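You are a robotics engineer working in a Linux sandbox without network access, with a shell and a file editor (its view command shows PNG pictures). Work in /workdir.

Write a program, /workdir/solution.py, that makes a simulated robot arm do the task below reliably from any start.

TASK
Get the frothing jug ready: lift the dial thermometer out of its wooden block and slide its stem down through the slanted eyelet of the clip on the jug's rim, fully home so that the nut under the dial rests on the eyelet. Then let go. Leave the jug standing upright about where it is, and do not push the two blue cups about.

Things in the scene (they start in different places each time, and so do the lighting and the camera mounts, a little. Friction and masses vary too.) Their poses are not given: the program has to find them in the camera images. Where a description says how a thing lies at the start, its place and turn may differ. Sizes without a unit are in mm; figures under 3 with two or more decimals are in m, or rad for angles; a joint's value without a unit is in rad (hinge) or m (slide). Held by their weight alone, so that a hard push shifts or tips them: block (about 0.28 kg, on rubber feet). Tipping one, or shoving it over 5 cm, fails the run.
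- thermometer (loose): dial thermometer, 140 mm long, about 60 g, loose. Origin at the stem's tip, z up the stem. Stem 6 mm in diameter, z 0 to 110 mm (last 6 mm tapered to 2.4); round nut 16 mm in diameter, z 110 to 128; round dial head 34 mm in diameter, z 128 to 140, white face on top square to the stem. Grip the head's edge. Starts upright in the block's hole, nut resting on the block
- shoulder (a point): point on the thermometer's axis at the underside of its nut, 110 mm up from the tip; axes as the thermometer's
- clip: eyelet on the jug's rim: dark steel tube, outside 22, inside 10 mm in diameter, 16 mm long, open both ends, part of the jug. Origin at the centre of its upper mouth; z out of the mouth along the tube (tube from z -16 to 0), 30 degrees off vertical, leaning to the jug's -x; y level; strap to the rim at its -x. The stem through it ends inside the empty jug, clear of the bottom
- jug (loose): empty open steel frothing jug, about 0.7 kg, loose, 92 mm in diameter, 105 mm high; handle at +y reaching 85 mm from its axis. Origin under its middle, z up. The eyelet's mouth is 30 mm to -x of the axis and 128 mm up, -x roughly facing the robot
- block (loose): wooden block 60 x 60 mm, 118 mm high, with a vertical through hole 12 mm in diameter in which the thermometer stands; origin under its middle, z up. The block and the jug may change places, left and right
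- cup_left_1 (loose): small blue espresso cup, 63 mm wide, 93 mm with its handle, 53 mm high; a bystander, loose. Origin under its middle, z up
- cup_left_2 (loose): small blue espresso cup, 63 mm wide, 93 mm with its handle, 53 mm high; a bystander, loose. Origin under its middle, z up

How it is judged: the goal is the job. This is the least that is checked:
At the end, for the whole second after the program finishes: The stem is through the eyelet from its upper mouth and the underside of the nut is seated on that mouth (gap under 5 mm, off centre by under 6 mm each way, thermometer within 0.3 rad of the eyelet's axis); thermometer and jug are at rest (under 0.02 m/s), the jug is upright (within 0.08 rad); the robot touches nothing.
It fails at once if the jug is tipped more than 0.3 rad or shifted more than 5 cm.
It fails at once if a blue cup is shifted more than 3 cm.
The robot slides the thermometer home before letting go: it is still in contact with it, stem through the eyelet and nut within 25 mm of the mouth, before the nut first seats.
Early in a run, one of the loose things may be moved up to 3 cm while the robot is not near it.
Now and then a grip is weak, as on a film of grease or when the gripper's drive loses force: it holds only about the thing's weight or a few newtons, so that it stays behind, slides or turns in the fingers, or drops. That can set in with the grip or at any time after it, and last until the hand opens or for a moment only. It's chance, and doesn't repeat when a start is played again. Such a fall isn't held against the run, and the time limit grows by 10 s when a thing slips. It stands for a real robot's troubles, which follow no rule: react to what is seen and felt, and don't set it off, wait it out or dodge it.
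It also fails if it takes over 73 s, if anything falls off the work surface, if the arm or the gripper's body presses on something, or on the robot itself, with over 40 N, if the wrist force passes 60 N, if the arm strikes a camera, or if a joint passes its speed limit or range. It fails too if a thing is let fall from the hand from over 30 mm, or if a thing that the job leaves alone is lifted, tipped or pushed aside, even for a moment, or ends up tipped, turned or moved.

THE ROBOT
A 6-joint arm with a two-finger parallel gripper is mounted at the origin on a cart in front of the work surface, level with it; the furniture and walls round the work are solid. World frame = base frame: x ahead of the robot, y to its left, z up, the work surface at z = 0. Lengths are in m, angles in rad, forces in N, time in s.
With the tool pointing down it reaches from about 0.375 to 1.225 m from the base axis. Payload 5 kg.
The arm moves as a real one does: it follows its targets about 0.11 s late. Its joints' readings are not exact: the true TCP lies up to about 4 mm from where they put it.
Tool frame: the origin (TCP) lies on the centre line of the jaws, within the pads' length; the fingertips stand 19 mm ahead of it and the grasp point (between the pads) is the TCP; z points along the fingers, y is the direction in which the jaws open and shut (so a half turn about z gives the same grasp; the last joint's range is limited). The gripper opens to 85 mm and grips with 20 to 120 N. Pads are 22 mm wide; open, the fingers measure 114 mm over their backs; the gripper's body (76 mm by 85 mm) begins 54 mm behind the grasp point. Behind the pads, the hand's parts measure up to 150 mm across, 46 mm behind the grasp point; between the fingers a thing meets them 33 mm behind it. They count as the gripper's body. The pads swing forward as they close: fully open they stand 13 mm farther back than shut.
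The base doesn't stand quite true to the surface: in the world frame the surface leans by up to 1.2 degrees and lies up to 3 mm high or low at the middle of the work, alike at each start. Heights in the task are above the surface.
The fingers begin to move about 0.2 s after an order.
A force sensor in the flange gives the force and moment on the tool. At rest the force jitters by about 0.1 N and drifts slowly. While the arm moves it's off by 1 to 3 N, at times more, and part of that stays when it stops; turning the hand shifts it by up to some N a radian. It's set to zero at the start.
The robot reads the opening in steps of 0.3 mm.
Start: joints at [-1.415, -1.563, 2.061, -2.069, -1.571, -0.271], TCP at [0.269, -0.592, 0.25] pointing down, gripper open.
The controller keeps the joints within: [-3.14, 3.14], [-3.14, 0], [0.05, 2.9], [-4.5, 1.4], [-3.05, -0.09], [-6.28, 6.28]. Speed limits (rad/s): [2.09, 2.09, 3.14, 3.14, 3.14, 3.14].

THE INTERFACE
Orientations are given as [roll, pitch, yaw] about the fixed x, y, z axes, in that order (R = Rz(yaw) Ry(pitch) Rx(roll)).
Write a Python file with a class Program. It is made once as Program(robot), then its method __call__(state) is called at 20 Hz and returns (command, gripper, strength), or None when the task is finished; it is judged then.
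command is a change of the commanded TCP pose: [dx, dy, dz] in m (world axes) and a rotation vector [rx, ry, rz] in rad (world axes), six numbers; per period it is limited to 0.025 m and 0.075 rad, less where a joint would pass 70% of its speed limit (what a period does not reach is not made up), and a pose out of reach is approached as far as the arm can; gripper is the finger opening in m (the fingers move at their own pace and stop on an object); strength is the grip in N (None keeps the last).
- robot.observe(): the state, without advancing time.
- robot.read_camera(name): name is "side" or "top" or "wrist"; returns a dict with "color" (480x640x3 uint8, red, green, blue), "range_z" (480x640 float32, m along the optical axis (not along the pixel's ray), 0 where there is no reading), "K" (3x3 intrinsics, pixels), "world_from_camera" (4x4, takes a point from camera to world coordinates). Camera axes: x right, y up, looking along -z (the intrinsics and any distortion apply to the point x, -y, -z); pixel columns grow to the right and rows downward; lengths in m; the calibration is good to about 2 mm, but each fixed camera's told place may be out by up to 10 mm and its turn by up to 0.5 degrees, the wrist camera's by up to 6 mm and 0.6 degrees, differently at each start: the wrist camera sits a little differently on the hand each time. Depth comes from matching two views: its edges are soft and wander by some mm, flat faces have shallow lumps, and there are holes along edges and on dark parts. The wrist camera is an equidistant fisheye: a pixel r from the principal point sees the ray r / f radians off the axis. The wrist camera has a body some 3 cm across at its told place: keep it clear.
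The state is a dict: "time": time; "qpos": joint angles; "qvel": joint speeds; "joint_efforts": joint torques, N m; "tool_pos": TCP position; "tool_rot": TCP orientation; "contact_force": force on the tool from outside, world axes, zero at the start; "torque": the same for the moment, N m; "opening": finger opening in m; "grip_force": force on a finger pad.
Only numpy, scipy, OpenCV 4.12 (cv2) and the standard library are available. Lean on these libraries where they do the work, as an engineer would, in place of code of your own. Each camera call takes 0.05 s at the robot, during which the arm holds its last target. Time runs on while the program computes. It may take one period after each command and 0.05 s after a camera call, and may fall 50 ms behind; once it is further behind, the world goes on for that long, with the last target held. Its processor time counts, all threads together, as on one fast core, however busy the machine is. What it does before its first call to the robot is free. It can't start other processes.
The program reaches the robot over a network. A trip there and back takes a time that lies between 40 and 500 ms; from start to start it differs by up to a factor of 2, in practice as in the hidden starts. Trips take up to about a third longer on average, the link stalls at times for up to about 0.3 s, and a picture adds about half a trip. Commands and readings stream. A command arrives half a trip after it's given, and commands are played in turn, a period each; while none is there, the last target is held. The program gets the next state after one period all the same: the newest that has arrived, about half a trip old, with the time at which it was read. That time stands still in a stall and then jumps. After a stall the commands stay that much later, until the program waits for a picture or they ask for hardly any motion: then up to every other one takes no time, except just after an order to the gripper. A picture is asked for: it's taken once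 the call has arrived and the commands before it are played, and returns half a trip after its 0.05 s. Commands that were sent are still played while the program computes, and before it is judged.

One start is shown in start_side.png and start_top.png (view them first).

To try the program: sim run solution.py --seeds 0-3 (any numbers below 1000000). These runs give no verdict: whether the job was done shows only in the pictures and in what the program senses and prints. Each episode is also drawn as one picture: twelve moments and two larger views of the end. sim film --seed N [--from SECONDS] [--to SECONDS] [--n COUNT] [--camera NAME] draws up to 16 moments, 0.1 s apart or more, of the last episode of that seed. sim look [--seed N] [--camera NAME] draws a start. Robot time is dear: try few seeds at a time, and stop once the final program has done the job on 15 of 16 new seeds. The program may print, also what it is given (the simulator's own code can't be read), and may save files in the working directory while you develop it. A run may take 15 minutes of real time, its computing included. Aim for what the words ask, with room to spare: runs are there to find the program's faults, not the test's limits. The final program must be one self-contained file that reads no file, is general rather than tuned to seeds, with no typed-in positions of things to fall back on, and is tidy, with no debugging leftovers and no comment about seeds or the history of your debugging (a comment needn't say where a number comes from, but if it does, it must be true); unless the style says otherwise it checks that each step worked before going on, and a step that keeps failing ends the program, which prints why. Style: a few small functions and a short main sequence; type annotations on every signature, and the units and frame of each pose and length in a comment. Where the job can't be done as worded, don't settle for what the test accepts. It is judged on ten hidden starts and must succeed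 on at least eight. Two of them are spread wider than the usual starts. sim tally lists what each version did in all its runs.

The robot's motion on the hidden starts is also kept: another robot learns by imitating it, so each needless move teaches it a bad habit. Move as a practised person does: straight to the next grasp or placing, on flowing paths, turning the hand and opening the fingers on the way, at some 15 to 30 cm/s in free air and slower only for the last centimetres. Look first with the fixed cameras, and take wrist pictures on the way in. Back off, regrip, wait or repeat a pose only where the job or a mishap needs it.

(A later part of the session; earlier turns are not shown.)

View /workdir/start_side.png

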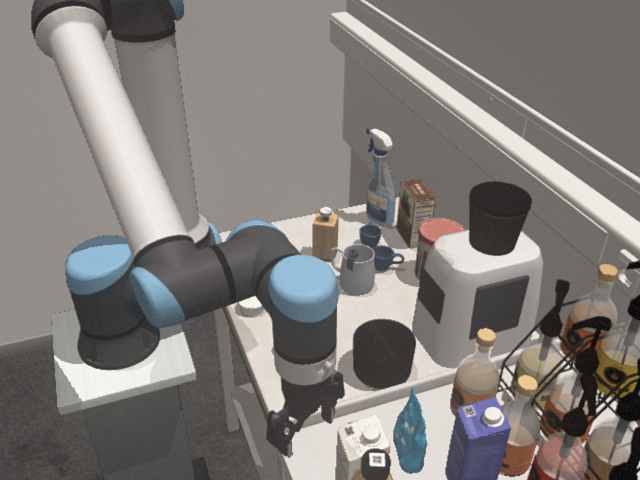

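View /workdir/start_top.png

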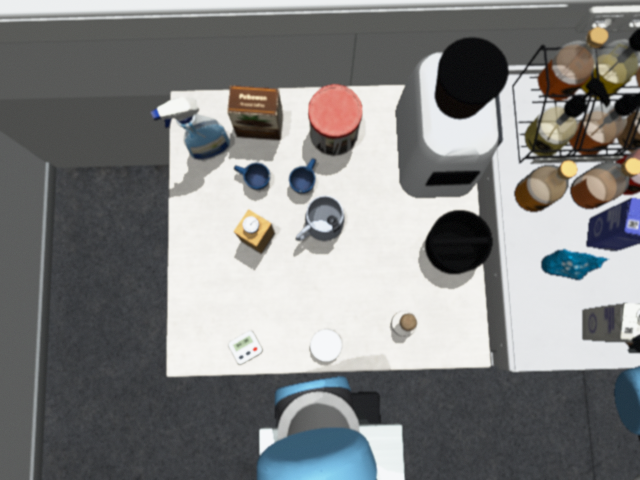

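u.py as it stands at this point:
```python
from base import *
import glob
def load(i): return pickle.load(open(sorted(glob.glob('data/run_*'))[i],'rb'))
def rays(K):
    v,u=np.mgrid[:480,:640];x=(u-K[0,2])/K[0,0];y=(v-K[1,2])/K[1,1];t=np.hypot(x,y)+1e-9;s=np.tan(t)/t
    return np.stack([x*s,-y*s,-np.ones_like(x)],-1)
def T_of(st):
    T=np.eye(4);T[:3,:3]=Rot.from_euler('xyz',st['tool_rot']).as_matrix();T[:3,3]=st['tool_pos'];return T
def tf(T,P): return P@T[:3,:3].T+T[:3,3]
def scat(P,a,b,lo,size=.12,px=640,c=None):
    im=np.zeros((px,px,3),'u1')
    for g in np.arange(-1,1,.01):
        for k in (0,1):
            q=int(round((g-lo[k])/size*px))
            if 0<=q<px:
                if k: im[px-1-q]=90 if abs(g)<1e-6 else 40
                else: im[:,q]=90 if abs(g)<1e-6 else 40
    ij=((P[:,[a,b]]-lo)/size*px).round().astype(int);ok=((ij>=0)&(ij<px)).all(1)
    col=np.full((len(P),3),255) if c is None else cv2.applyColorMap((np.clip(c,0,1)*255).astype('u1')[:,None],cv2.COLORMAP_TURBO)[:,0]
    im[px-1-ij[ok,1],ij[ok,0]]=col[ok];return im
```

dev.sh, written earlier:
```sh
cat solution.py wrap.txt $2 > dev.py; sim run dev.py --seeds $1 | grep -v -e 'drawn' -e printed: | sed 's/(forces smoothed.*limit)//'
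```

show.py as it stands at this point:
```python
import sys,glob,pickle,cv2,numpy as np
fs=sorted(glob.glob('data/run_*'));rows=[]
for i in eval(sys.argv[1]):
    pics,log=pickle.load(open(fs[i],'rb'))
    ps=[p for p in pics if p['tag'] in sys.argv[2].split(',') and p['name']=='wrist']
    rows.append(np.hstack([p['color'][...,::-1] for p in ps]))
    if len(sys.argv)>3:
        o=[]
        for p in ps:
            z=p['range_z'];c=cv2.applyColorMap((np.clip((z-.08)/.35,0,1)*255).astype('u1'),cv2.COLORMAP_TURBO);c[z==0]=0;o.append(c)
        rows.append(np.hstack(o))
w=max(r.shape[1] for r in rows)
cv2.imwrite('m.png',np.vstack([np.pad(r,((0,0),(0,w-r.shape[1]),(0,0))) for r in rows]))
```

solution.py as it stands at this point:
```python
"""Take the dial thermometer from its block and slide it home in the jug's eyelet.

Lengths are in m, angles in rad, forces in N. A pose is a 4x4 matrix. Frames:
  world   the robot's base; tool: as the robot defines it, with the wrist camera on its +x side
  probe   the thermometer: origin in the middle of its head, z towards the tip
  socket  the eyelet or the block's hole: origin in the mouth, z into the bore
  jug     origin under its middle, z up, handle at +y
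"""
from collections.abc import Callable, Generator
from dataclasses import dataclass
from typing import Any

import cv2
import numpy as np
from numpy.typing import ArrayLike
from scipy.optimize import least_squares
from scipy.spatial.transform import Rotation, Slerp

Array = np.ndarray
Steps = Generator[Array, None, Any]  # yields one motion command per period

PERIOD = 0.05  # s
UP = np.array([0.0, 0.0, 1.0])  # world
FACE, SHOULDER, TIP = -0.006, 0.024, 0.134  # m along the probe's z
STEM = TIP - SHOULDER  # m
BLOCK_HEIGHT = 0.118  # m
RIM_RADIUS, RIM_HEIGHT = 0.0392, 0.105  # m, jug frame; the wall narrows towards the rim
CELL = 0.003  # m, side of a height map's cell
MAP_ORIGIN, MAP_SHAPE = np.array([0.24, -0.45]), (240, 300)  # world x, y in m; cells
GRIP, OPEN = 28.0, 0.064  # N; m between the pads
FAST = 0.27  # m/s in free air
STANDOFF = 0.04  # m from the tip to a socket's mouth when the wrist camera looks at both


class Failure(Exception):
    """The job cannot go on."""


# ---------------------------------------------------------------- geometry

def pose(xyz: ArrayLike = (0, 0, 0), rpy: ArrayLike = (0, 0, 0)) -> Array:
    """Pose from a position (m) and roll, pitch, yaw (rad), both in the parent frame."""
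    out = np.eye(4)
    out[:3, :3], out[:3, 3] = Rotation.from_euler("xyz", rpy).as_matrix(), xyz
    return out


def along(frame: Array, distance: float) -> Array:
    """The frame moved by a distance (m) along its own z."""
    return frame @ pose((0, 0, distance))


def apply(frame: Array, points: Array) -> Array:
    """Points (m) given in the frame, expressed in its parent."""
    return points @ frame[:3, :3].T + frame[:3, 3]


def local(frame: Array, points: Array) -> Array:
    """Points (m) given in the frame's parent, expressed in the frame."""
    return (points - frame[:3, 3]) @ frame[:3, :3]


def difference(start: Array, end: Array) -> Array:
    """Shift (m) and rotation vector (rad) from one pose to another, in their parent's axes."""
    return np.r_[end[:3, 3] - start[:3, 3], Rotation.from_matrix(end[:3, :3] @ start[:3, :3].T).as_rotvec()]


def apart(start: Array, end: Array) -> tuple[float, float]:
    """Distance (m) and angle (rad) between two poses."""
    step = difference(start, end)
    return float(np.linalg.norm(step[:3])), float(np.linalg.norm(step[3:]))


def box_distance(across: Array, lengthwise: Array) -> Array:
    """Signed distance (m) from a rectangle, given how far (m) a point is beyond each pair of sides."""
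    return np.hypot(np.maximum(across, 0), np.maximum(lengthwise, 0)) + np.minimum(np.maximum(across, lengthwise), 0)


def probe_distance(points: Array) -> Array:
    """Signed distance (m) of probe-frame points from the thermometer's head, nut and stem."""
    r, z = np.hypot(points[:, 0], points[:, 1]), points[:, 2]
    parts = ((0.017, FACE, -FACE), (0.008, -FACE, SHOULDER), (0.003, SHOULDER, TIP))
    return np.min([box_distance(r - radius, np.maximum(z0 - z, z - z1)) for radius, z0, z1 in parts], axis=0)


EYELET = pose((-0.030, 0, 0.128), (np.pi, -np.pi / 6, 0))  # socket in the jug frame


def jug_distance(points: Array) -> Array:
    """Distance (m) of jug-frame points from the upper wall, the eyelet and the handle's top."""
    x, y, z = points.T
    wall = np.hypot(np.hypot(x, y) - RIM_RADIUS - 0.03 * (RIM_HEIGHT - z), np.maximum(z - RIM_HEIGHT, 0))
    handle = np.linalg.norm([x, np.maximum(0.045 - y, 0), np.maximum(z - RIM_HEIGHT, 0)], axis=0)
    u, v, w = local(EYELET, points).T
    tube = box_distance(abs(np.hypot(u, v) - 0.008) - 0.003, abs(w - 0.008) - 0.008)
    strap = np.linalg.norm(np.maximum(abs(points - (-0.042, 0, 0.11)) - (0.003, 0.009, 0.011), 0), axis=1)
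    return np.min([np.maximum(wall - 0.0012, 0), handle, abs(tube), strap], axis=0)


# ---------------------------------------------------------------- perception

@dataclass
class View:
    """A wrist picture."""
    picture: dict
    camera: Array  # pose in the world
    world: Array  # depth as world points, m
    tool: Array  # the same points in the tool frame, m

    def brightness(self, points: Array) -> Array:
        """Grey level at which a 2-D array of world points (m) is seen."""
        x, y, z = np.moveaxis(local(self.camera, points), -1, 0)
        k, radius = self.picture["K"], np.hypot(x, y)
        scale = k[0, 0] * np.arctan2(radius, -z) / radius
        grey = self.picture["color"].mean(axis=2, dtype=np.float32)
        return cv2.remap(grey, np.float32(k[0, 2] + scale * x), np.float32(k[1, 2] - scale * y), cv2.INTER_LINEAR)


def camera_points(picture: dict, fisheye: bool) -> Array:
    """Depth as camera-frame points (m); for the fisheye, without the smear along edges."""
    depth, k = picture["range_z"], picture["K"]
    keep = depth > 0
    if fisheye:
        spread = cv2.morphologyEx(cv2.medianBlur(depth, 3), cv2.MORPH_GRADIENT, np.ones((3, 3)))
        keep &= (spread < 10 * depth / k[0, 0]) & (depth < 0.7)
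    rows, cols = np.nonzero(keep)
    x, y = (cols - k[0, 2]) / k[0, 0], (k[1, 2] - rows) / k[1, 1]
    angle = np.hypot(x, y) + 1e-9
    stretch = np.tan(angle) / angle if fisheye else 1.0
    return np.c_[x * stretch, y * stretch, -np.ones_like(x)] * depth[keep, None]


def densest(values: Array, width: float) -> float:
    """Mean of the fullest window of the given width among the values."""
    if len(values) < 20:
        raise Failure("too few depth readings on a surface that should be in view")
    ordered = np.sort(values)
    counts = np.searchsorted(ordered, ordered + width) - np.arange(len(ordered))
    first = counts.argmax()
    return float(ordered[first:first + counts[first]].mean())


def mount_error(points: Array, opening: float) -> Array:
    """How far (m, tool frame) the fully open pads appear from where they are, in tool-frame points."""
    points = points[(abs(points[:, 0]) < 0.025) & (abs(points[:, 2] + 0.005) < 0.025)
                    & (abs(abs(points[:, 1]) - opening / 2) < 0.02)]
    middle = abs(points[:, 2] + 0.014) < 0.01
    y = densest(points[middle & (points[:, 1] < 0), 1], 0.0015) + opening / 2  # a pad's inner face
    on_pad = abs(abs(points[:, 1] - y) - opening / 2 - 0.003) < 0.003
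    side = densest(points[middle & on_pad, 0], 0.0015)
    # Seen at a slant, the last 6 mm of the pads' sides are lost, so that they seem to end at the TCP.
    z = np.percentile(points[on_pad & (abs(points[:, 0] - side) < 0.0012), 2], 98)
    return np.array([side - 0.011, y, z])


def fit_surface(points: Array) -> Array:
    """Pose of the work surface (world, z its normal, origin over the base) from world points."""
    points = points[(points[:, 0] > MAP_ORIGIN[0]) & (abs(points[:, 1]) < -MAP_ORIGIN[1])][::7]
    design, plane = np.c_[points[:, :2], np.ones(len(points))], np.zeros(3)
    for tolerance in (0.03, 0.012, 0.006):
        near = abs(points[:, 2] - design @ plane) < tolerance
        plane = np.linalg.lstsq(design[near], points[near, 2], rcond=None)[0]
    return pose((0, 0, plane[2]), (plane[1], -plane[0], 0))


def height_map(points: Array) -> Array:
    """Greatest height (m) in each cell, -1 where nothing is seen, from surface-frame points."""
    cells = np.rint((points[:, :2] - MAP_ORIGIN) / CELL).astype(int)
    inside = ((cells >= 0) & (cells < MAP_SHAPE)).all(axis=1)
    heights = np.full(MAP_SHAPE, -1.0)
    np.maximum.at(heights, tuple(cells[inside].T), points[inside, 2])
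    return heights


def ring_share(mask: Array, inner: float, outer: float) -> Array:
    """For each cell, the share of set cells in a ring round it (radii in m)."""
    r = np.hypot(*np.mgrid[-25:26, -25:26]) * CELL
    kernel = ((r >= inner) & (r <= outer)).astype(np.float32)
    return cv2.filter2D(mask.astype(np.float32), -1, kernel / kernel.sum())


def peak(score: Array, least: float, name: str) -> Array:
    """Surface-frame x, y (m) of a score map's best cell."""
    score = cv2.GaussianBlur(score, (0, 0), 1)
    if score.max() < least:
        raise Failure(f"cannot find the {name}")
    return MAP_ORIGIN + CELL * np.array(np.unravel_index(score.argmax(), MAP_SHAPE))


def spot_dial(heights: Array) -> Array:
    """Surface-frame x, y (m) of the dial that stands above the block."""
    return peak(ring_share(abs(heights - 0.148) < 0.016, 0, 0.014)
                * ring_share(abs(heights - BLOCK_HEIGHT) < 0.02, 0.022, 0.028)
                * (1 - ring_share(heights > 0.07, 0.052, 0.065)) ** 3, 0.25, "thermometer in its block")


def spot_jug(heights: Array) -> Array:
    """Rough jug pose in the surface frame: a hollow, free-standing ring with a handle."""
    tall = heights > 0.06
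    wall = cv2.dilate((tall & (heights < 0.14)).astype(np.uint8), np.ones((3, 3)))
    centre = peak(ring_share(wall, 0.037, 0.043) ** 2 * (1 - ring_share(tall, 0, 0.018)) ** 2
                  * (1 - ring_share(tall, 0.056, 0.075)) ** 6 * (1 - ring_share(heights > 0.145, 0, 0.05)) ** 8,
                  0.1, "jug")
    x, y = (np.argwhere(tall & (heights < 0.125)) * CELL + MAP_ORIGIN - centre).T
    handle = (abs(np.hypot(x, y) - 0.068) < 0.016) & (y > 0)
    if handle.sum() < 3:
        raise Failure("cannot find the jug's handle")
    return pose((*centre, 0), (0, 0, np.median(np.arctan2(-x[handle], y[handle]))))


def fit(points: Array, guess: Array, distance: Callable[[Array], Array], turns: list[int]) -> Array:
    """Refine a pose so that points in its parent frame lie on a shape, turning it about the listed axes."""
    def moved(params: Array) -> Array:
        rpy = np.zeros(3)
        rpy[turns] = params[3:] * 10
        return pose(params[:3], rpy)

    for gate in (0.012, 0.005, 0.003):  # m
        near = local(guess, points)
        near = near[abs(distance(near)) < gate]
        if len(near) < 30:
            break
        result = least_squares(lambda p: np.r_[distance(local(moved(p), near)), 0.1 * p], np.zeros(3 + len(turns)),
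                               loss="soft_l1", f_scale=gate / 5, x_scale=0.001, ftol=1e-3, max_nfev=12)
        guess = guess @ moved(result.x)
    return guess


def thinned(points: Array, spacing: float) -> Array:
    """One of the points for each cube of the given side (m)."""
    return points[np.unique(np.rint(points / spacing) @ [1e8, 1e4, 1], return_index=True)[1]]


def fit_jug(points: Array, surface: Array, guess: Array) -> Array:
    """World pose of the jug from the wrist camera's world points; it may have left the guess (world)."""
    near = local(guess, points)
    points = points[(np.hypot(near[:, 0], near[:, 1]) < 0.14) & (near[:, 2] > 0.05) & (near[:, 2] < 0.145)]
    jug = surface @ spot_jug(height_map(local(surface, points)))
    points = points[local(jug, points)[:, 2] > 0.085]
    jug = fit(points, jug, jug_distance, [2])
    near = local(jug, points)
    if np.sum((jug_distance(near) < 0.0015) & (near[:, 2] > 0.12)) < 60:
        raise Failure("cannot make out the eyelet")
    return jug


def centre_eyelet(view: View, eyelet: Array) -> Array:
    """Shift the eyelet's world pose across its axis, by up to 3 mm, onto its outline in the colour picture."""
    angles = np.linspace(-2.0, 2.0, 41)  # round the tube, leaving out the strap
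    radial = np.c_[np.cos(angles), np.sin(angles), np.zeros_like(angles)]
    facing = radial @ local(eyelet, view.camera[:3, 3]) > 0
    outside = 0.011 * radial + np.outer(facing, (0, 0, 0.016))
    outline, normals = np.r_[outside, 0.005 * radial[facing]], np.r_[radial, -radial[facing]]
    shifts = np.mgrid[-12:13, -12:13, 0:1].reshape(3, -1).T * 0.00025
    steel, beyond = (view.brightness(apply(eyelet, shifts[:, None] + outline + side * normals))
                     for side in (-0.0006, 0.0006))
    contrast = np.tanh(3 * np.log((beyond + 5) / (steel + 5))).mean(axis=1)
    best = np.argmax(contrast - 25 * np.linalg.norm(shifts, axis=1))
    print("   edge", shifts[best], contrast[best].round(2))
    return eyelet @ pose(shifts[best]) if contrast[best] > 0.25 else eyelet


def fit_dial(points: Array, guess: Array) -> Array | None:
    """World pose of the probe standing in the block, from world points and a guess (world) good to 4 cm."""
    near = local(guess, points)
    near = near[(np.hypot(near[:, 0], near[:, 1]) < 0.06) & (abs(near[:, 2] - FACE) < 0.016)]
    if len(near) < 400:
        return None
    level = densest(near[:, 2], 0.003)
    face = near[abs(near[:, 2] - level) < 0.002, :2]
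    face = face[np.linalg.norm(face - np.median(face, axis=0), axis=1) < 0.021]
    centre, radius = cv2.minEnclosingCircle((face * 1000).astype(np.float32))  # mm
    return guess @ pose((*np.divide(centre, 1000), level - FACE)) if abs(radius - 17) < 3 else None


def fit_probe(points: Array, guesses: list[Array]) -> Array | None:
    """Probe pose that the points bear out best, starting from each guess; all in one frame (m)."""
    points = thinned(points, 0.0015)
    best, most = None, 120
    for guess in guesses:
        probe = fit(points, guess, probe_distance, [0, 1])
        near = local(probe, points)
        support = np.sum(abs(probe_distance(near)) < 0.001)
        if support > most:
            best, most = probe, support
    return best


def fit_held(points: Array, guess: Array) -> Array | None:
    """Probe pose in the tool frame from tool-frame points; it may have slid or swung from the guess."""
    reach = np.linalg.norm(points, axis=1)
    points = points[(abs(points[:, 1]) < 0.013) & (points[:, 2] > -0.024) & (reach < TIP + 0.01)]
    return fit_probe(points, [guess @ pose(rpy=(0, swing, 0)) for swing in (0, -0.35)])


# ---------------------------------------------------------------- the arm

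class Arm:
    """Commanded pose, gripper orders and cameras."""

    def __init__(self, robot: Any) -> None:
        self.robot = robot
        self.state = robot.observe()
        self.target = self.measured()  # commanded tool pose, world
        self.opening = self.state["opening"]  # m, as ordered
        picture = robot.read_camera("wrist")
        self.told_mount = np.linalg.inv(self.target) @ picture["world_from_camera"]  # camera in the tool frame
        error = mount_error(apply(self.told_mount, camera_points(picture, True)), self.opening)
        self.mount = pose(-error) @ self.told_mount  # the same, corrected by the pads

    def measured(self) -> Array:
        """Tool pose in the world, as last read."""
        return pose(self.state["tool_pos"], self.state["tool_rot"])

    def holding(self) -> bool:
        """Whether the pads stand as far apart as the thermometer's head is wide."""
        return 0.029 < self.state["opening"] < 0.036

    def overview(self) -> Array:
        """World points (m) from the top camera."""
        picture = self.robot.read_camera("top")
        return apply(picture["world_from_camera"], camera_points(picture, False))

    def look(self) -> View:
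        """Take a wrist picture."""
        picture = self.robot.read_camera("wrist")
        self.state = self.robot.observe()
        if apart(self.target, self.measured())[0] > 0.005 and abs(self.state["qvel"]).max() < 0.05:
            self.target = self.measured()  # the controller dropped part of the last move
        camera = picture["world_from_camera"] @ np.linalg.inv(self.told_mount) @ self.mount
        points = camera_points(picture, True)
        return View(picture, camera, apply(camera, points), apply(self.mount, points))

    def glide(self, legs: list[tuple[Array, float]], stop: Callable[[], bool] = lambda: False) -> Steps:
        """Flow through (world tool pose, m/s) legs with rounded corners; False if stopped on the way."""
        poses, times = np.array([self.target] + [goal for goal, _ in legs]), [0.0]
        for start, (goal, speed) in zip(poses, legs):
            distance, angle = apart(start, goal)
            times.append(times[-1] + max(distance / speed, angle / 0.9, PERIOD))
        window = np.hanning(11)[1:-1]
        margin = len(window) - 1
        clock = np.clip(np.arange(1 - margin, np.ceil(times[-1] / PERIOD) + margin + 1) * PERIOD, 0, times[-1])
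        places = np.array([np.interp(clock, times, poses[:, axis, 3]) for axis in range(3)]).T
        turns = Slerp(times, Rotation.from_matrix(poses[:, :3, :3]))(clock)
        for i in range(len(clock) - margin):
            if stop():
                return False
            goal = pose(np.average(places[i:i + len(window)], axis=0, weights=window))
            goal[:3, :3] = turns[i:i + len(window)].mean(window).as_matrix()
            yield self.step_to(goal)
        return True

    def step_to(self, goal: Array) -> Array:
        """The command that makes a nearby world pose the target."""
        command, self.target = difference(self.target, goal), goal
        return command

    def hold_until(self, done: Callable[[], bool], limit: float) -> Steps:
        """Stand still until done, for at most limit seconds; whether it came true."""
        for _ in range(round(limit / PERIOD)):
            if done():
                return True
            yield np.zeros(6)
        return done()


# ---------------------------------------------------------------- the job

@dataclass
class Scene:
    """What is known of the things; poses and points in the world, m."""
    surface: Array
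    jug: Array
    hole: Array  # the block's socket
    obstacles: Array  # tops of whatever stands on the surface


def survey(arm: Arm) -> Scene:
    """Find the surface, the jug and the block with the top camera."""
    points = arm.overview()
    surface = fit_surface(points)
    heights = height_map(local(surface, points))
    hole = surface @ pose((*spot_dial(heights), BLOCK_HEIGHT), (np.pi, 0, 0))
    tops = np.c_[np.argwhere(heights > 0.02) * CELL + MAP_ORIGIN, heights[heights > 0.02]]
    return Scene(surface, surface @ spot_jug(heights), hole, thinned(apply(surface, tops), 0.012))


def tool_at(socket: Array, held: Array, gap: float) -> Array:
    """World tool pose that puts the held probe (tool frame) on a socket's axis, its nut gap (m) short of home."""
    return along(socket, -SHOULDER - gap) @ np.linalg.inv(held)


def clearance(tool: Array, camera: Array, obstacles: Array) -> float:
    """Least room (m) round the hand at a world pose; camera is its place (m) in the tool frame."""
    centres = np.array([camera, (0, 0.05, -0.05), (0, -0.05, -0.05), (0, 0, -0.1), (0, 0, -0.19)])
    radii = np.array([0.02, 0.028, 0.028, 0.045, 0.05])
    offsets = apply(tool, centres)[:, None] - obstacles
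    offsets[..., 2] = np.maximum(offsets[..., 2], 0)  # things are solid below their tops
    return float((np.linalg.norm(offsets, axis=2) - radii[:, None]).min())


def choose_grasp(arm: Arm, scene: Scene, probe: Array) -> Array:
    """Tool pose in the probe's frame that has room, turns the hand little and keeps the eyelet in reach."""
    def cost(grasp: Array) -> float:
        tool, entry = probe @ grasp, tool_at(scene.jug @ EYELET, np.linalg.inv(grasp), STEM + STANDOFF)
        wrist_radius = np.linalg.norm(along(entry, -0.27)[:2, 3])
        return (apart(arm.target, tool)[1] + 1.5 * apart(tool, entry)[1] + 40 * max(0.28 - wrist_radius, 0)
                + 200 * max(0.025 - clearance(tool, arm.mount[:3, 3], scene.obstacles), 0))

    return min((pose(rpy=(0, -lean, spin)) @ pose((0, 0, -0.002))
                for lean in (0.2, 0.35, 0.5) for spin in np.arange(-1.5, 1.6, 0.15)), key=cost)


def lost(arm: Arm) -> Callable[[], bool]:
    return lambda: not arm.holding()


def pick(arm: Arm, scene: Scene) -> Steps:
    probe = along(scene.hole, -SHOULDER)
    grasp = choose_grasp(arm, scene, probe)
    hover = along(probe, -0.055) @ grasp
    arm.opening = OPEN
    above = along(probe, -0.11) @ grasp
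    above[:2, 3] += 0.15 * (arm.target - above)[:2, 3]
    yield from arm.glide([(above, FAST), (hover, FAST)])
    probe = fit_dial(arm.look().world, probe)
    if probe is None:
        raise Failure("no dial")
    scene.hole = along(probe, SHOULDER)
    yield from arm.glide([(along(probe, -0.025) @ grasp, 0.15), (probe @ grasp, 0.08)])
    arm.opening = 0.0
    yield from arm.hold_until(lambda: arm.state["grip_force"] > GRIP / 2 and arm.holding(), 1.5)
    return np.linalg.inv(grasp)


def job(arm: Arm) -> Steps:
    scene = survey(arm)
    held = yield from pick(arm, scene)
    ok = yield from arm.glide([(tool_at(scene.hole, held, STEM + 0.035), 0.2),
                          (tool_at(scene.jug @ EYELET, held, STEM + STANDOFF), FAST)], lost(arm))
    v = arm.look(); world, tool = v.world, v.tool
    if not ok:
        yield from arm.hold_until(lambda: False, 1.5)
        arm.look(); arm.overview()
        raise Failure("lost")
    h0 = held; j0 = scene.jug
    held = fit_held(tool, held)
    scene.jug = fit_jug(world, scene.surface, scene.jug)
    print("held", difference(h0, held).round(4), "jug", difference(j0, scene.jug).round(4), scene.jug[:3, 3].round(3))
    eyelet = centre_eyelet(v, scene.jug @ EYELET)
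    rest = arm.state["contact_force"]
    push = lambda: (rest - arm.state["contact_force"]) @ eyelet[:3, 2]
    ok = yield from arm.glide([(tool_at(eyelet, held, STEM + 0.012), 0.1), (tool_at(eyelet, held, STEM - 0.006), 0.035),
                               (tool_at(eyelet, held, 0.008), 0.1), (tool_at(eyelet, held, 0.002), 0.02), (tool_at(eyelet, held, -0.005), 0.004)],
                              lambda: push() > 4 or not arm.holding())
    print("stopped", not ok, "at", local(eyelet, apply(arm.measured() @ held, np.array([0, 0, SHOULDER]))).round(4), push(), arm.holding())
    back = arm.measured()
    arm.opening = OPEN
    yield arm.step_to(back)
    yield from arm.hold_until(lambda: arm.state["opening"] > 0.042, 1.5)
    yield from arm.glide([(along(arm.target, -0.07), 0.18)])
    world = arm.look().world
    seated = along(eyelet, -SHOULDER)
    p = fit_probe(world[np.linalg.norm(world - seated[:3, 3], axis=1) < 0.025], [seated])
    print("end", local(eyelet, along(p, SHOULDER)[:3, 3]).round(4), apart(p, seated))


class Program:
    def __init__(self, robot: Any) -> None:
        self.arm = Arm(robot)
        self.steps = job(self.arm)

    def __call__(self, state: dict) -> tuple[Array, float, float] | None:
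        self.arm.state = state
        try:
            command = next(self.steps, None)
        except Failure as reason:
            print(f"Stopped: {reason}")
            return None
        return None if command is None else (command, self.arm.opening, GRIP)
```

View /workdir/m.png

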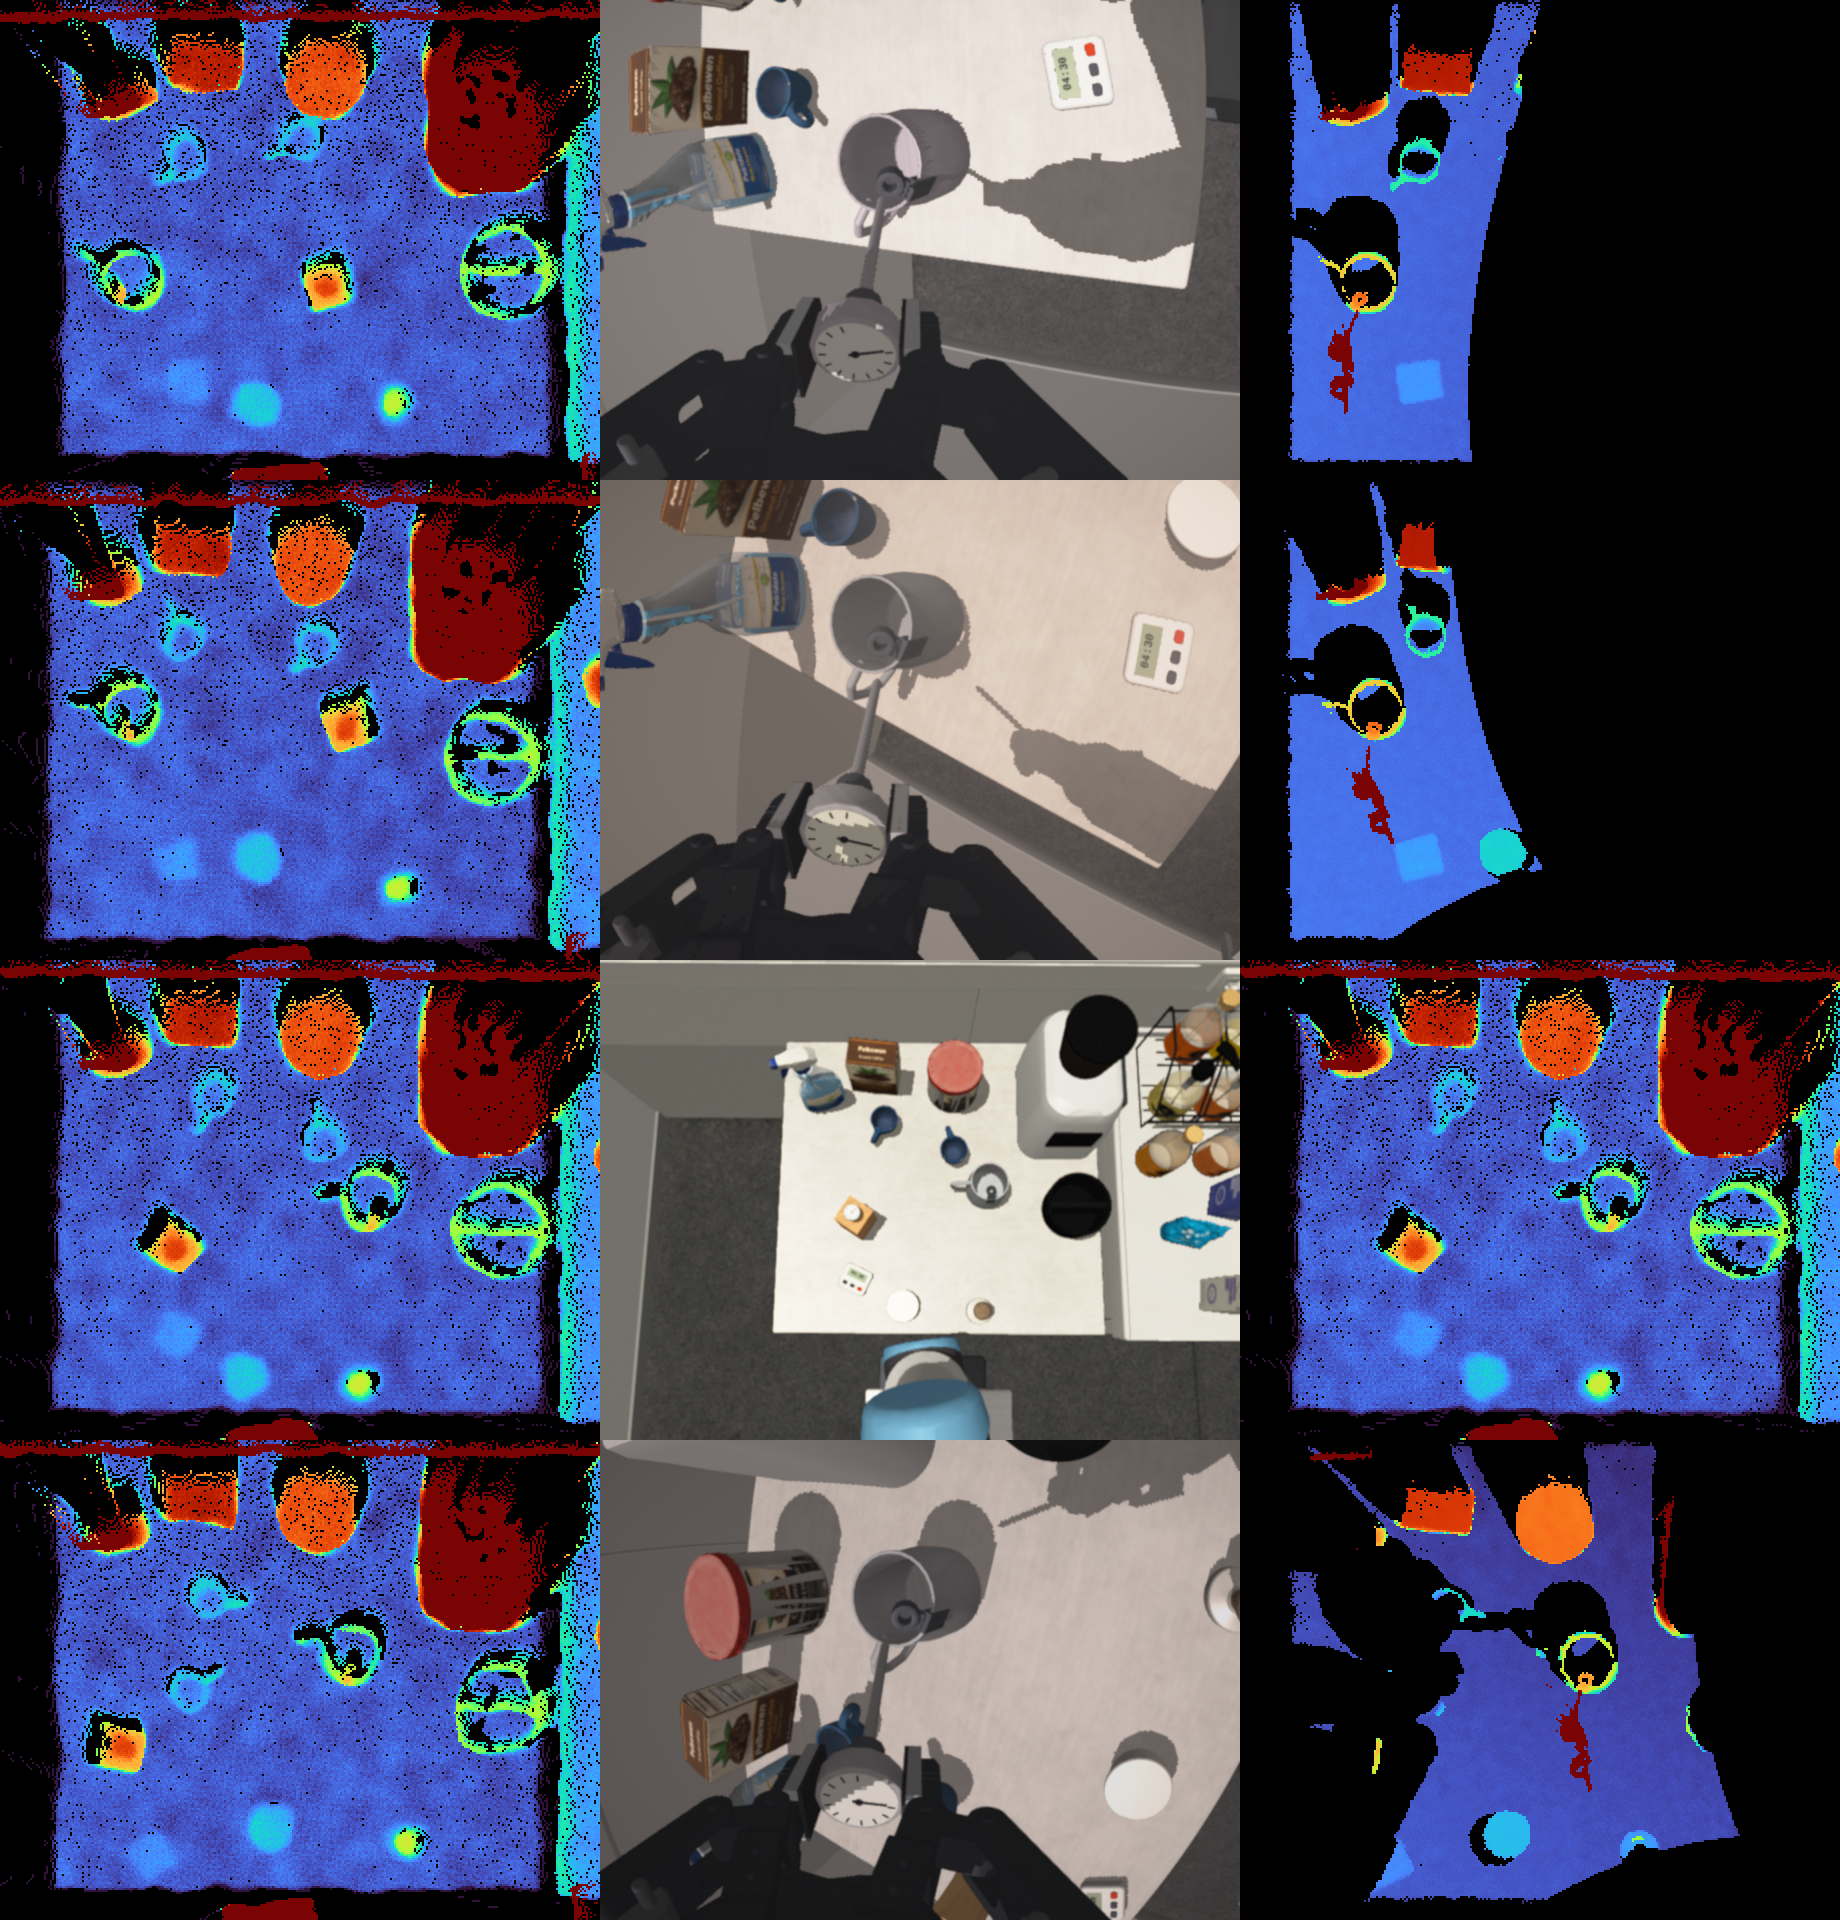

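```bash
cd /workdir; python3 - <<'E'
s=open('solution.py').read()
def rep(a,b):
    global s
    assert s.count(a)==1,a
    s=s.replace(a,b)
def between(a,b,new):
    global s
    i=s.index(a);j=s.index(b,i);s=s[:i]+new+s[j:]
rep("from scipy.spatial.transform","from scipy.spatial import cKDTree\nfrom scipy.spatial.transform")
rep("UP = np.array([0.0, 0.0, 1.0])  # world\n","")
rep("STANDOFF = 0.04  # m from the tip to a socket's mouth when the wrist camera looks at both\n",
"CLEAR = STEM + 0.045  # m from the nut to a socket's mouth when the tip stands well clear of it\nLEAN = 0.2  # rad that the stem leans from the tool's z towards the camera, in the usual grasp\nTRIES = 4\n")
rep('''class Failure(Exception):
    """The job cannot go on."""
''','''class Failure(Exception):
    """The job cannot go on."""


class Slip(Exception):
    """The thermometer is not in the hand, or not to stay there: it has to be gripped anew."""
''')
between("    x, y = (np.argwhere(tall &","def fit(",'''    x, y = (np.argwhere(heights > 0.04) * CELL + MAP_ORIGIN - centre).T
    r, z = np.hypot(x, y), heights[heights > 0.04]
    handle, clip = (abs(r - 0.068) < 0.016) & (z < 0.12), (abs(r - 0.034) < 0.016) & (z > 0.11)
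    yaws = np.arange(-1.5, 1.5, 0.02)
    for_handle = np.exp(-((yaws[:, None] - np.arctan2(-x, y)[handle]) / 0.15) ** 2).sum(axis=1)
    for_clip = np.exp(-((yaws[:, None] - np.arctan2(-y, -x)[clip]) / 0.3) ** 2).sum(axis=1)
    return pose((*centre, 0), (0, 0, yaws[np.argmax((3 + for_handle) * (1 + for_clip))]))


''')
rep("a hollow, free-standing ring with a handle.","a hollow, free-standing ring, turned as its handle and clip say.")
between("def fit_jug(","    near = local(jug, points)\n    if np.sum",'''def fit_jug(points: Array, guess: Array) -> Array:
    """World pose of the jug from the wrist camera's world points; it may have left the guess (world)."""
    surface = fit_surface(points)
    heights = local(surface, points)[:, 2]
    points = points[(np.linalg.norm(points[:, :2] - guess[:2, 3], axis=1) < 0.14) & (abs(heights - 0.11) < 0.03)]
    jug = fit(points, surface @ spot_jug(height_map(local(surface, points))), jug_distance, [2])
''')
between("def fit_held(","# ---------------------------------------------------------------- the arm",'''def fit_held(points: Array, guess: Array) -> Array | None:
    """Probe pose in the tool frame from tool-frame points; it may have slid or swung from the guess."""
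    reach = np.linalg.norm(points, axis=1)
    between = (abs(points[:, 1]) < 0.013) & (points[:, 2] > -0.036) & (reach < TIP + 0.02)
    head = points[between & (reach < 0.04)]
    if len(head) < 200:
        return None
    guess = guess.copy()
    guess[:3, 3] = np.median(head, axis=0) - FACE * guess[:3, 2]  # mostly the face is seen
    return fit_probe(points[between], [guess @ pose(rpy=(0, swing, 0)) for swing in (0, -0.4)])


def search_probe(points: Array) -> Array | None:
    """World pose of the probe lying anywhere in world points: a thin straight rod with the head at one end."""
    heights = local(fit_surface(points), points)[:, 2]
    points = points[(heights > 0.004) & (heights < 0.16) & (points[:, 0] > MAP_ORIGIN[0])]
    sparse = thinned(points, 0.003)
    thin = sparse[cKDTree(sparse).query_ball_point(sparse, 0.012, return_length=True) < 35]
    pairs = cKDTree(thin).query_pairs(0.06, output_type="ndarray")
    pairs = pairs[np.linalg.norm(thin[pairs[:, 0]] - thin[pairs[:, 1]], axis=1) > 0.03]
    pairs = pairs[::len(pairs) // 4000 + 1]
    middles, axes = thin[pairs].mean(axis=1), thin[pairs[:, 0]] - thin[pairs[:, 1]]
    axes /= np.linalg.norm(axes, axis=1, keepdims=True)
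    samples = middles[:, None] + np.linspace(-0.05, 0.05, 21)[:, None] * axes[:, None]
    lengths = (cKDTree(thin).query(samples, distance_upper_bound=0.003)[0] < 0.003).sum(axis=1)
    guesses = []
    while len(guesses) < 5 and lengths.max(initial=0) >= 10:
        rod = lengths.argmax()
        lengths[np.linalg.norm(middles - middles[rod], axis=1) < 0.04] = 0
        near = sparse[np.linalg.norm(sparse - middles[rod], axis=1) < TIP + 0.02]
        options = [along(pointing(middles[rod], sign * axes[rod]), -back) @ pose((-0.002, 0, 0))
                   for sign in (1, -1) for back in np.arange(0.02, 0.12, 0.004)]
        guesses.append(max(options, key=lambda option: support(local(option, near), 0.003)))
    return fit_probe(points, guesses)


''')
between("def fit_probe(","def fit_held(",'''def support(points: Array, tolerance: float) -> int:
    """How many probe-frame points lie on the thermometer (tolerance in m), less those that crowd or pierce it."""
    distance = abs(probe_distance(points))
    return int(2 * np.sum(distance < tolerance) - np.sum(distance < tolerance + 0.004))


def fit_probe(points: Array, guesses: list[Array]) -> Array | None:
    """Probe pose that the points bear out best, starting from each guess; all in one frame (m)."""
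    best, most = None, 100
    for guess in guesses:
        near = thinned(points[probe_distance(local(guess, points)) < 0.05], 0.0015)
        probe = fit(near, guess, probe_distance, [0, 1])
        score = support(local(probe, near), 0.0015)
        print("   support", score)
        if score > most:
            best, most = probe, score
    return best


''')
rep('''def apply(frame''','''def pointing(origin: Array, axis: Array) -> Array:
    """World frame at origin (m) with z along a unit axis, y level and x upwards."""
    return pose(origin, (np.pi, -np.arccos(-axis[2]), np.arctan2(axis[1], axis[0])))


def apply(frame''')
between("@dataclass\nclass Scene","class Program",'''@dataclass
class Scene:
    """What is known of the things; poses and points in the world, m."""
    surface: Array
    jug: Array
    hole: Array  # the block's socket
    obstacles: Array  # tops of whatever stands on the surface

    @property
    def eyelet(self) -> Array:
        """The jug's socket."""
        return self.jug @ EYELET


def survey(arm: Arm) -> Scene:
    """Find the surface, the jug and the block with the top camera."""
    points = arm.overview()
    surface = fit_surface(points)
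    heights = height_map(local(surface, points))
    hole = surface @ pose((*spot_dial(heights), BLOCK_HEIGHT), (np.pi, 0, 0))
    tops = np.c_[np.argwhere(heights > 0.02) * CELL + MAP_ORIGIN, heights[heights > 0.02]]
    tops = apply(surface, tops)
    tops = tops[probe_distance(local(along(hole, -SHOULDER), tops)) > 0.014]
    return Scene(surface, surface @ spot_jug(heights), hole, thinned(tops, 0.012))


def tool_at(socket: Array, held: Array, gap: float) -> Array:
    """World tool pose that puts the held probe (tool frame) on a socket's axis, its nut gap (m) short of home."""
    return along(socket, -SHOULDER - gap) @ np.linalg.inv(held)


def in_socket(probe: Array, socket: Array, tolerance: float) -> bool:
    """Whether the nut is within tolerance (m) of a socket's mouth, the stem in its bore; world poses."""
    return apart(along(probe, SHOULDER), socket)[0] < tolerance and probe[:3, 2] @ socket[:3, 2] > np.cos(0.28)


def clearance(tool: Array, camera: Array, scene: Scene) -> float:
    """Least room (m) round the open hand at a world pose; camera is its place (m) in the tool frame."""
    balls = np.array([(*camera, 0.03), (0, 0, -0.1, 0.055), (0, 0, -0.19, 0.06),  # tool frame centre, radius; m
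                      (0, 0.05, -0.05, 0.032), (0, -0.05, -0.05, 0.032), (0, 0.039, 0, 0.012), (0, -0.039, 0, 0.012)])
    centres = apply(tool, balls[:, :3])
    offsets = centres[:, None] - scene.obstacles
    offsets[..., 2] = np.maximum(offsets[..., 2], 0)  # things are solid below their tops
    room = np.minimum(np.linalg.norm(offsets, axis=2).min(axis=1), local(scene.surface, centres)[:, 2])
    return float((room - balls[:, 3]).min())


def choose_grasp(arm: Arm, scene: Scene, probe: Array) -> tuple[Array, Array]:
    """The grasp that has room, turns the hand little and keeps the eyelet in easy reach.

    Returns the probe's world pose, spun about its axis to suit, and its pose in the tool frame.
    """
    def cost(grasp: tuple[Array, Array]) -> float:
        tool, entry = grasp[0] @ np.linalg.inv(grasp[1]), tool_at(scene.eyelet, grasp[1], CLEAR)
        wrist_radius = min(np.linalg.norm(along(frame, -0.27)[:2, 3]) for frame in (tool, entry))
        return (apart(arm.target, tool)[1] + 1.5 * apart(tool, entry)[1] + 40 * max(0.28 - wrist_radius, 0)
                + 300 * max(0.01 - clearance(tool, arm.mount[:3, 3], scene), 0))

    if probe[2, 2] < -0.7:  # standing
        spins = np.arange(-np.pi, np.pi, 0.15)
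        holds = [pose((0, 0, 0.002), (0, lean, 0)) for lean in (LEAN, 0.35, 0.5)]
    else:  # lying: from above with the jaws level, and less deep for the fingertips' sake
        probe, spins = pointing(probe[:3, 3], probe[:3, 2]), [0.0]
        holds = [pose((0, 0, 0.008), (0, lean, 0)) for lean in (0.9, 1.1, 1.3)]
    return min(((probe @ pose(rpy=(0, 0, spin)), held) for spin in spins for held in holds), key=cost)


def pick(arm: Arm, scene: Scene, probe: Array) -> Steps:
    """Grip the head of the probe (rough world pose). Returns its pose in the tool frame."""
    in_block = in_socket(probe, scene.hole, 0.01)
    probe, held = choose_grasp(arm, scene, probe)
    tool = probe @ np.linalg.inv(held)
    if clearance(tool, arm.mount[:3, 3], scene) < -0.008:
        raise Failure("no room for the hand round the thermometer")
    hover = pose((0, 0, 0.055)) @ tool
    above = pose(0.15 * (arm.target - tool)[:3, 3]) @ tool
    above[2, 3] = min(max(arm.target[2, 3], 0.2), 0.26)
    arm.opening = OPEN
    yield from arm.glide([(above, FAST), (hover, FAST)] if apart(arm.target, hover)[0] > 0.1 else [(hover, FAST)])
    points = arm.look().world
    probe = fit_dial(points, probe) if in_block else fit_probe(points, [probe])
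    if probe is None:
        raise Slip("the thermometer is not where it was seen")
    if in_block:
        scene.hole = along(probe, SHOULDER)
    tool = probe @ np.linalg.inv(held)
    yield from arm.glide([(pose((0, 0, 0.028)) @ tool, 0.15), (tool, 0.08)])
    arm.opening = 0.0
    if not (yield from arm.hold_until(lambda: arm.holding() and arm.state["grip_force"] > GRIP / 2, 1.8)):
        raise Slip("the fingers have no firm hold")
    return held


def carry(arm: Arm, legs: list[tuple[Array, float]]) -> Steps:
    """Glide through (world tool pose, m/s) legs for as long as the thermometer is in the hand."""
    if not (yield from arm.glide(legs, lambda: not arm.holding())):
        raise Slip("the thermometer slipped out of the fingers")


def lift_out(arm: Arm, held: Array) -> Array:
    """World tool pose that draws the held probe (tool frame) out along its stem, or a lying one straight up."""
    probe = arm.target @ held
    if probe[2, 2] < -0.7:
        return along(probe, -CLEAR) @ np.linalg.inv(held)
    return pose((0, 0, 0.25 - probe[2, 3])) @ arm.target


def look_at_hand(arm: Arm, held: Array) -> tuple[View, Array]:
    """A wrist picture, and the probe's pose in the tool frame measured in it."""
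    view = arm.look()
    held = fit_held(view.tool, held)
    if held is None or not arm.holding():
        raise Slip("the thermometer is gone from the fingers")
    return view, held


def thread(arm: Arm, socket: Array, held: Array) -> Steps:
    """Slide the held probe (tool frame) into a socket (world) until the nut bears; False if it sticks earlier."""
    def gap() -> float:
        return -local(socket, along(arm.measured() @ held, SHOULDER)[:3, 3])[2]

    def blocked() -> bool:
        return (rest - arm.state["contact_force"]) @ socket[:3, 2] > (3.0 if gap() < 0.004 else 7.0)

    yield from carry(arm, [(tool_at(socket, held, CLEAR), 0.15)] * (
        apart(arm.target, tool_at(socket, held, CLEAR))[1] > 0.2))
    rest = arm.state["contact_force"]
    stages = [(STEM + 0.012, 0.12), (STEM - 0.006, 0.035), (0.008, 0.11), (0.003, 0.025), (-0.003, 0.004)]  # m, m/s
    yield from arm.glide([(tool_at(socket, held, at), speed) for at, speed in stages],
                         lambda: blocked() or not arm.holding())
    print("   thread gap", round(gap(), 4), "force", ((arm.state["contact_force"] - rest) @ socket[:3, :3]).round(1))
    if not arm.holding() and gap() > 0.015:
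        raise Slip("the thermometer slipped on the way in")
    yield arm.step_to(arm.measured())  # takes back what was pushed while the reading was under way
    return gap() < 0.015


def deliver(arm: Arm, scene: Scene, held: Array) -> Steps:
    """Bring the gripped probe (tool frame) to the eyelet and slide it home."""
    legs = [(lift_out(arm, held), 0.2)]
    for _ in range(TRIES):
        # A thermometer taken off the surface leans too far for the camera to see the jug beyond its tip.
        viewing = held if held[0, 2] < 0.6 else pose(rpy=(0, LEAN, 0))
        yield from carry(arm, legs + [(tool_at(scene.eyelet, viewing, CLEAR), FAST)])
        expected, expected_eyelet = held, scene.eyelet
        view, held = look_at_hand(arm, held)
        scene.jug = centre_eyelet(view, fit_jug(view.world, scene.jug) @ EYELET) @ np.linalg.inv(EYELET)
        print("held", difference(expected, held).round(4), "eyelet", difference(expected_eyelet, scene.eyelet).round(4), scene.eyelet[:3, 3].round(3), held[0, 2].round(2))
        swing, legs = apart(expected, held)[1], []
        if swing > 0.25:
            yield from put_back(arm, scene, held)
            raise Slip("the thermometer swung in the fingers")
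        if swing > 0.08 or apart(expected_eyelet, scene.eyelet)[1] > 0.3:
            continue  # line up and measure again
        if (yield from thread(arm, scene.eyelet, held)):
            return
        print("The stem stuck; drawing it back.")
        legs = [(tool_at(scene.eyelet, held, CLEAR), 0.1)]
    yield from put_back(arm, scene, held)
    raise Slip("the stem would not go into the eyelet")


def put_back(arm: Arm, scene: Scene, held: Array) -> Steps:
    """Stand the held probe (tool frame) in the block again, where the fingers can safely open."""
    for _ in range(TRIES):
        yield from carry(arm, [(tool_at(scene.hole, held, CLEAR), FAST)])
        expected, held = held, look_at_hand(arm, held)[1]
        if apart(expected, held)[1] < 0.08 and (yield from thread(arm, scene.hole, held)):
            return
    raise Failure("the thermometer goes neither into the eyelet nor back into the block")


def let_go(arm: Arm) -> Steps:
    """Open the fingers and, if they were round something, draw the hand back from it."""
    arm.opening = OPEN
    around = arm.state["opening"] > 0.02
    if not (yield from arm.hold_until(lambda: arm.state["opening"] > 0.038, 2.0)):
        raise Failure("the fingers do not open")
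    if around:
        yield from arm.glide([(along(arm.target, -0.06), 0.18)])


def locate(arm: Arm, scene: Scene) -> Steps:
    """World pose of the free thermometer: looked for from here, and then from higher up."""
    here = arm.target[:3, 3]
    for place in (None, here, scene.hole[:3, 3], scene.jug[:3, 3], (scene.hole + scene.jug)[:3, 3] / 2 - (0.1, 0, 0)):
        if place is not None:
            yield from arm.glide([(pose((max(place[0] - 0.03, 0.4), place[1], 0.3), (np.pi, -LEAN, 0)), FAST)])
        points = arm.look().world
        homes = [along(socket, -SHOULDER) for socket in (scene.eyelet, scene.hole)]
        for home in homes:
            probe = fit_probe(points[local(home, points)[:, 2] < SHOULDER - 0.008], [home])
            if probe is not None:
                return probe
        probe = search_probe(points)
        if probe is not None:
            return probe
    raise Failure("cannot find the thermometer again")


def job(arm: Arm) -> Steps:
    """The main sequence."""
    scene = survey(arm)
    probe = along(scene.hole, -SHOULDER)
    for _ in range(TRIES):
        try:
            held = yield from pick(arm, scene, probe)
            yield from deliver(arm, scene, held)
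            slid_home = True
        except Slip as reason:
            print(f"Starting over: {reason}.")
            slid_home = False
        yield from let_go(arm)
        probe = yield from locate(arm, scene)
        print("   at", local(scene.eyelet, along(probe, SHOULDER)[:3, 3]).round(4), np.arccos(probe[:3, 2] @ scene.eyelet[:3, 2]).round(3), probe[:3, 3].round(3), probe[:3, 2].round(2))
        if slid_home and in_socket(probe, scene.eyelet, 0.005):
            print("The thermometer is home in the eyelet.")
            return
    raise Failure(f"the thermometer is not home after {TRIES} tries")


''')
rep('''    yield from carry(arm, [(tool_at(socket, held, CLEAR), 0.15)] * (
        apart(arm.target, tool_at(socket, held, CLEAR))[1] > 0.2))
''','''    if apart(arm.target, tool_at(socket, held, CLEAR))[1] > 0.3:
        yield from carry(arm, [(tool_at(socket, held, CLEAR), 0.15)])
''')
open('solution.py','w').write(s)
E
cat > a3.py <<'E'
from u import load
from solution import *
import glob
for i in range(len(glob.glob('data/run_*'))):
    t=load(i)[0][1];P=apply(t['world_from_camera'],camera_points(t,False));S=fit_surface(P);H=height_map(local(S,P));j=spot_jug(H);print(i,j[:2,3],np.arctan2(j[1,0],j[0,0]).round(2))
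E
python3 a3.py; bash dev.sh 0,2,4,5,6,7
```

```text
0 [0.612 0.252] -0.06
1 [ 0.468 -0.114] -0.42
2 [0.54  0.249] -0.48
3 [ 0.639 -0.081] -0.24
4 [ 0.468 -0.114] -0.42
5 [0.54  0.249] -0.48
6 [0.612 0.252] -0.06
7 [ 0.6   -0.108] -0.1
8 [ 0.639 -0.081] -0.24
seed 0: ran (14.77 s, 0.31 s of it while the program computed)
  peaks : {'wrist_N': 9.84, 'joint_speed': 0.37}
       support 1070
       support 1072
       edge [0.0005 0.     0.    ] 0.57
    held [-0.0009  0.0003  0.0004  0.0107 -0.0137 -0.0021] eyelet [-0.0048  0.0036 -0.0075  0.0175 -0.0017  0.1487] [ 0.565 -0.103  0.125] 0.19
       thread gap 0.0011 force [-0.8  1.5 -6.1]
       support 798
       at [-0.0007  0.001  -0.0006] 0.016 [ 0.552 -0.104  0.145] [ 0.51  0.04 -0.86]
    The thermometer is home in the eyelet.
    log 1799215373684954468
seed 2: ran (14.58 s, 0.28 s of it while the program computed)
  peaks : {'wrist_N': 7.03, 'joint_speed': 0.3}
       support 1035
       support 1035
       edge [ 0.00075 -0.00025  0.     ] 0.34
    held [-0.0005 -0.0001  0.0005  0.001  -0.0091 -0.0002] eyelet [-0.0104  0.0002 -0.0084  0.0029  0.0081  0.0651] [ 0.598 -0.075  0.125] 0.19
       thread gap 0.0005 force [-0.3 -0.2 -3.3]
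       support 777
       at [-0.0007  0.0003 -0.0002] 0.007 [ 0.586 -0.073  0.146] [ 0.49 -0.08 -0.87]
    The thermometer is home in the eyelet.
    log 1799215373634128313
seed 4: ran (14.71 s, 0.28 s of it while the program computed)
  peaks : {'wrist_N': 9.77, 'joint_speed': 0.48}
       support 1017
       support 1017
       edge [ 0.00075 -0.00025  0.     ] 0.65
    held [-0.0002  0.0003  0.0002  0.0206 -0.0124 -0.004 ] eyelet [ 0.0038 -0.002   0.0021  0.0152  0.0008  0.0347] [ 0.444 -0.105  0.123] 0.19
       thread gap 0.0009 force [-0.6 -0.1 -7.5]
       support 769
       at [-0.0001 -0.0003 -0.0006] 0.02 [ 0.432 -0.1    0.144] [ 0.48 -0.18 -0.86]
    The thermometer is home in the eyelet.
    log 1799215373582399554
seed 5: ran (14.15 s, 0.32 s of it while the program computed)
  peaks : {'wrist_N': 9.53, 'joint_speed': 0.35}
       support 988
       support 988
       edge [ 0.0005  -0.00075  0.     ] 0.65
    held [-0.0009 -0.0002  0.0006  0.0084 -0.0125 -0.0017] eyelet [-0.0038  0.0046  0.0019  0.0086  0.0086  0.0388] [0.482 0.183 0.126] 0.19
       thread gap 0.0007 force [-0.7  0.1 -5.4]
       support 768
       at [-0.0007 -0.0001 -0.0004] 0.01 [0.469 0.184 0.147] [ 0.5  -0.05 -0.86]
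    The thermometer is home in the eyelet.
    log 1799215373581335040
seed 6: ran (15.45 s, 0.32 s of it while the program computed)
  peaks : {'wrist_N': 9.38, 'joint_speed': 0.31}
       support 1070
       support 1070
       edge [ 0.00075 -0.0005   0.     ] 0.62
    held [-0.0008 -0.0001  0.0006  0.0044 -0.0168 -0.0009] eyelet [-0.0052  0.0048 -0.0004  0.015   0.0096  0.0861] [ 0.664 -0.015  0.127] 0.18
       thread gap 0.0004 force [-0.5 -0.1 -4.5]
       support 838
       at [-0.0007 -0.0001 -0.0001] 0.017 [ 0.652 -0.02   0.147] [ 0.48  0.19 -0.86]
    The thermometer is home in the eyelet.
    log 1799215400530083357
seed 7: ran (13.46 s, 0.3 s of it while the program computed)
  peaks : {'wrist_N': 8.66, 'joint_speed': 0.28}
       support 999
       support 999
       edge [ 0.001   -0.00025  0.     ] 0.61
    held [ 0.0009 -0.0005  0.005  -0.0019 -0.0209  0.0004] eyelet [-0.0067 -0.0013 -0.0057  0.0021  0.02    0.068 ] [0.574 0.13  0.127] 0.18
       thread gap 0.0002 force [-1.  -0.5 -5.2]
       support 820
       at [-0.0005 -0.0002 -0.0001] 0.017 [0.561 0.128 0.148] [ 0.48  0.09 -0.87]
    The thermometer is home in the eyelet.
    log 1799215401895090311
6 run
```

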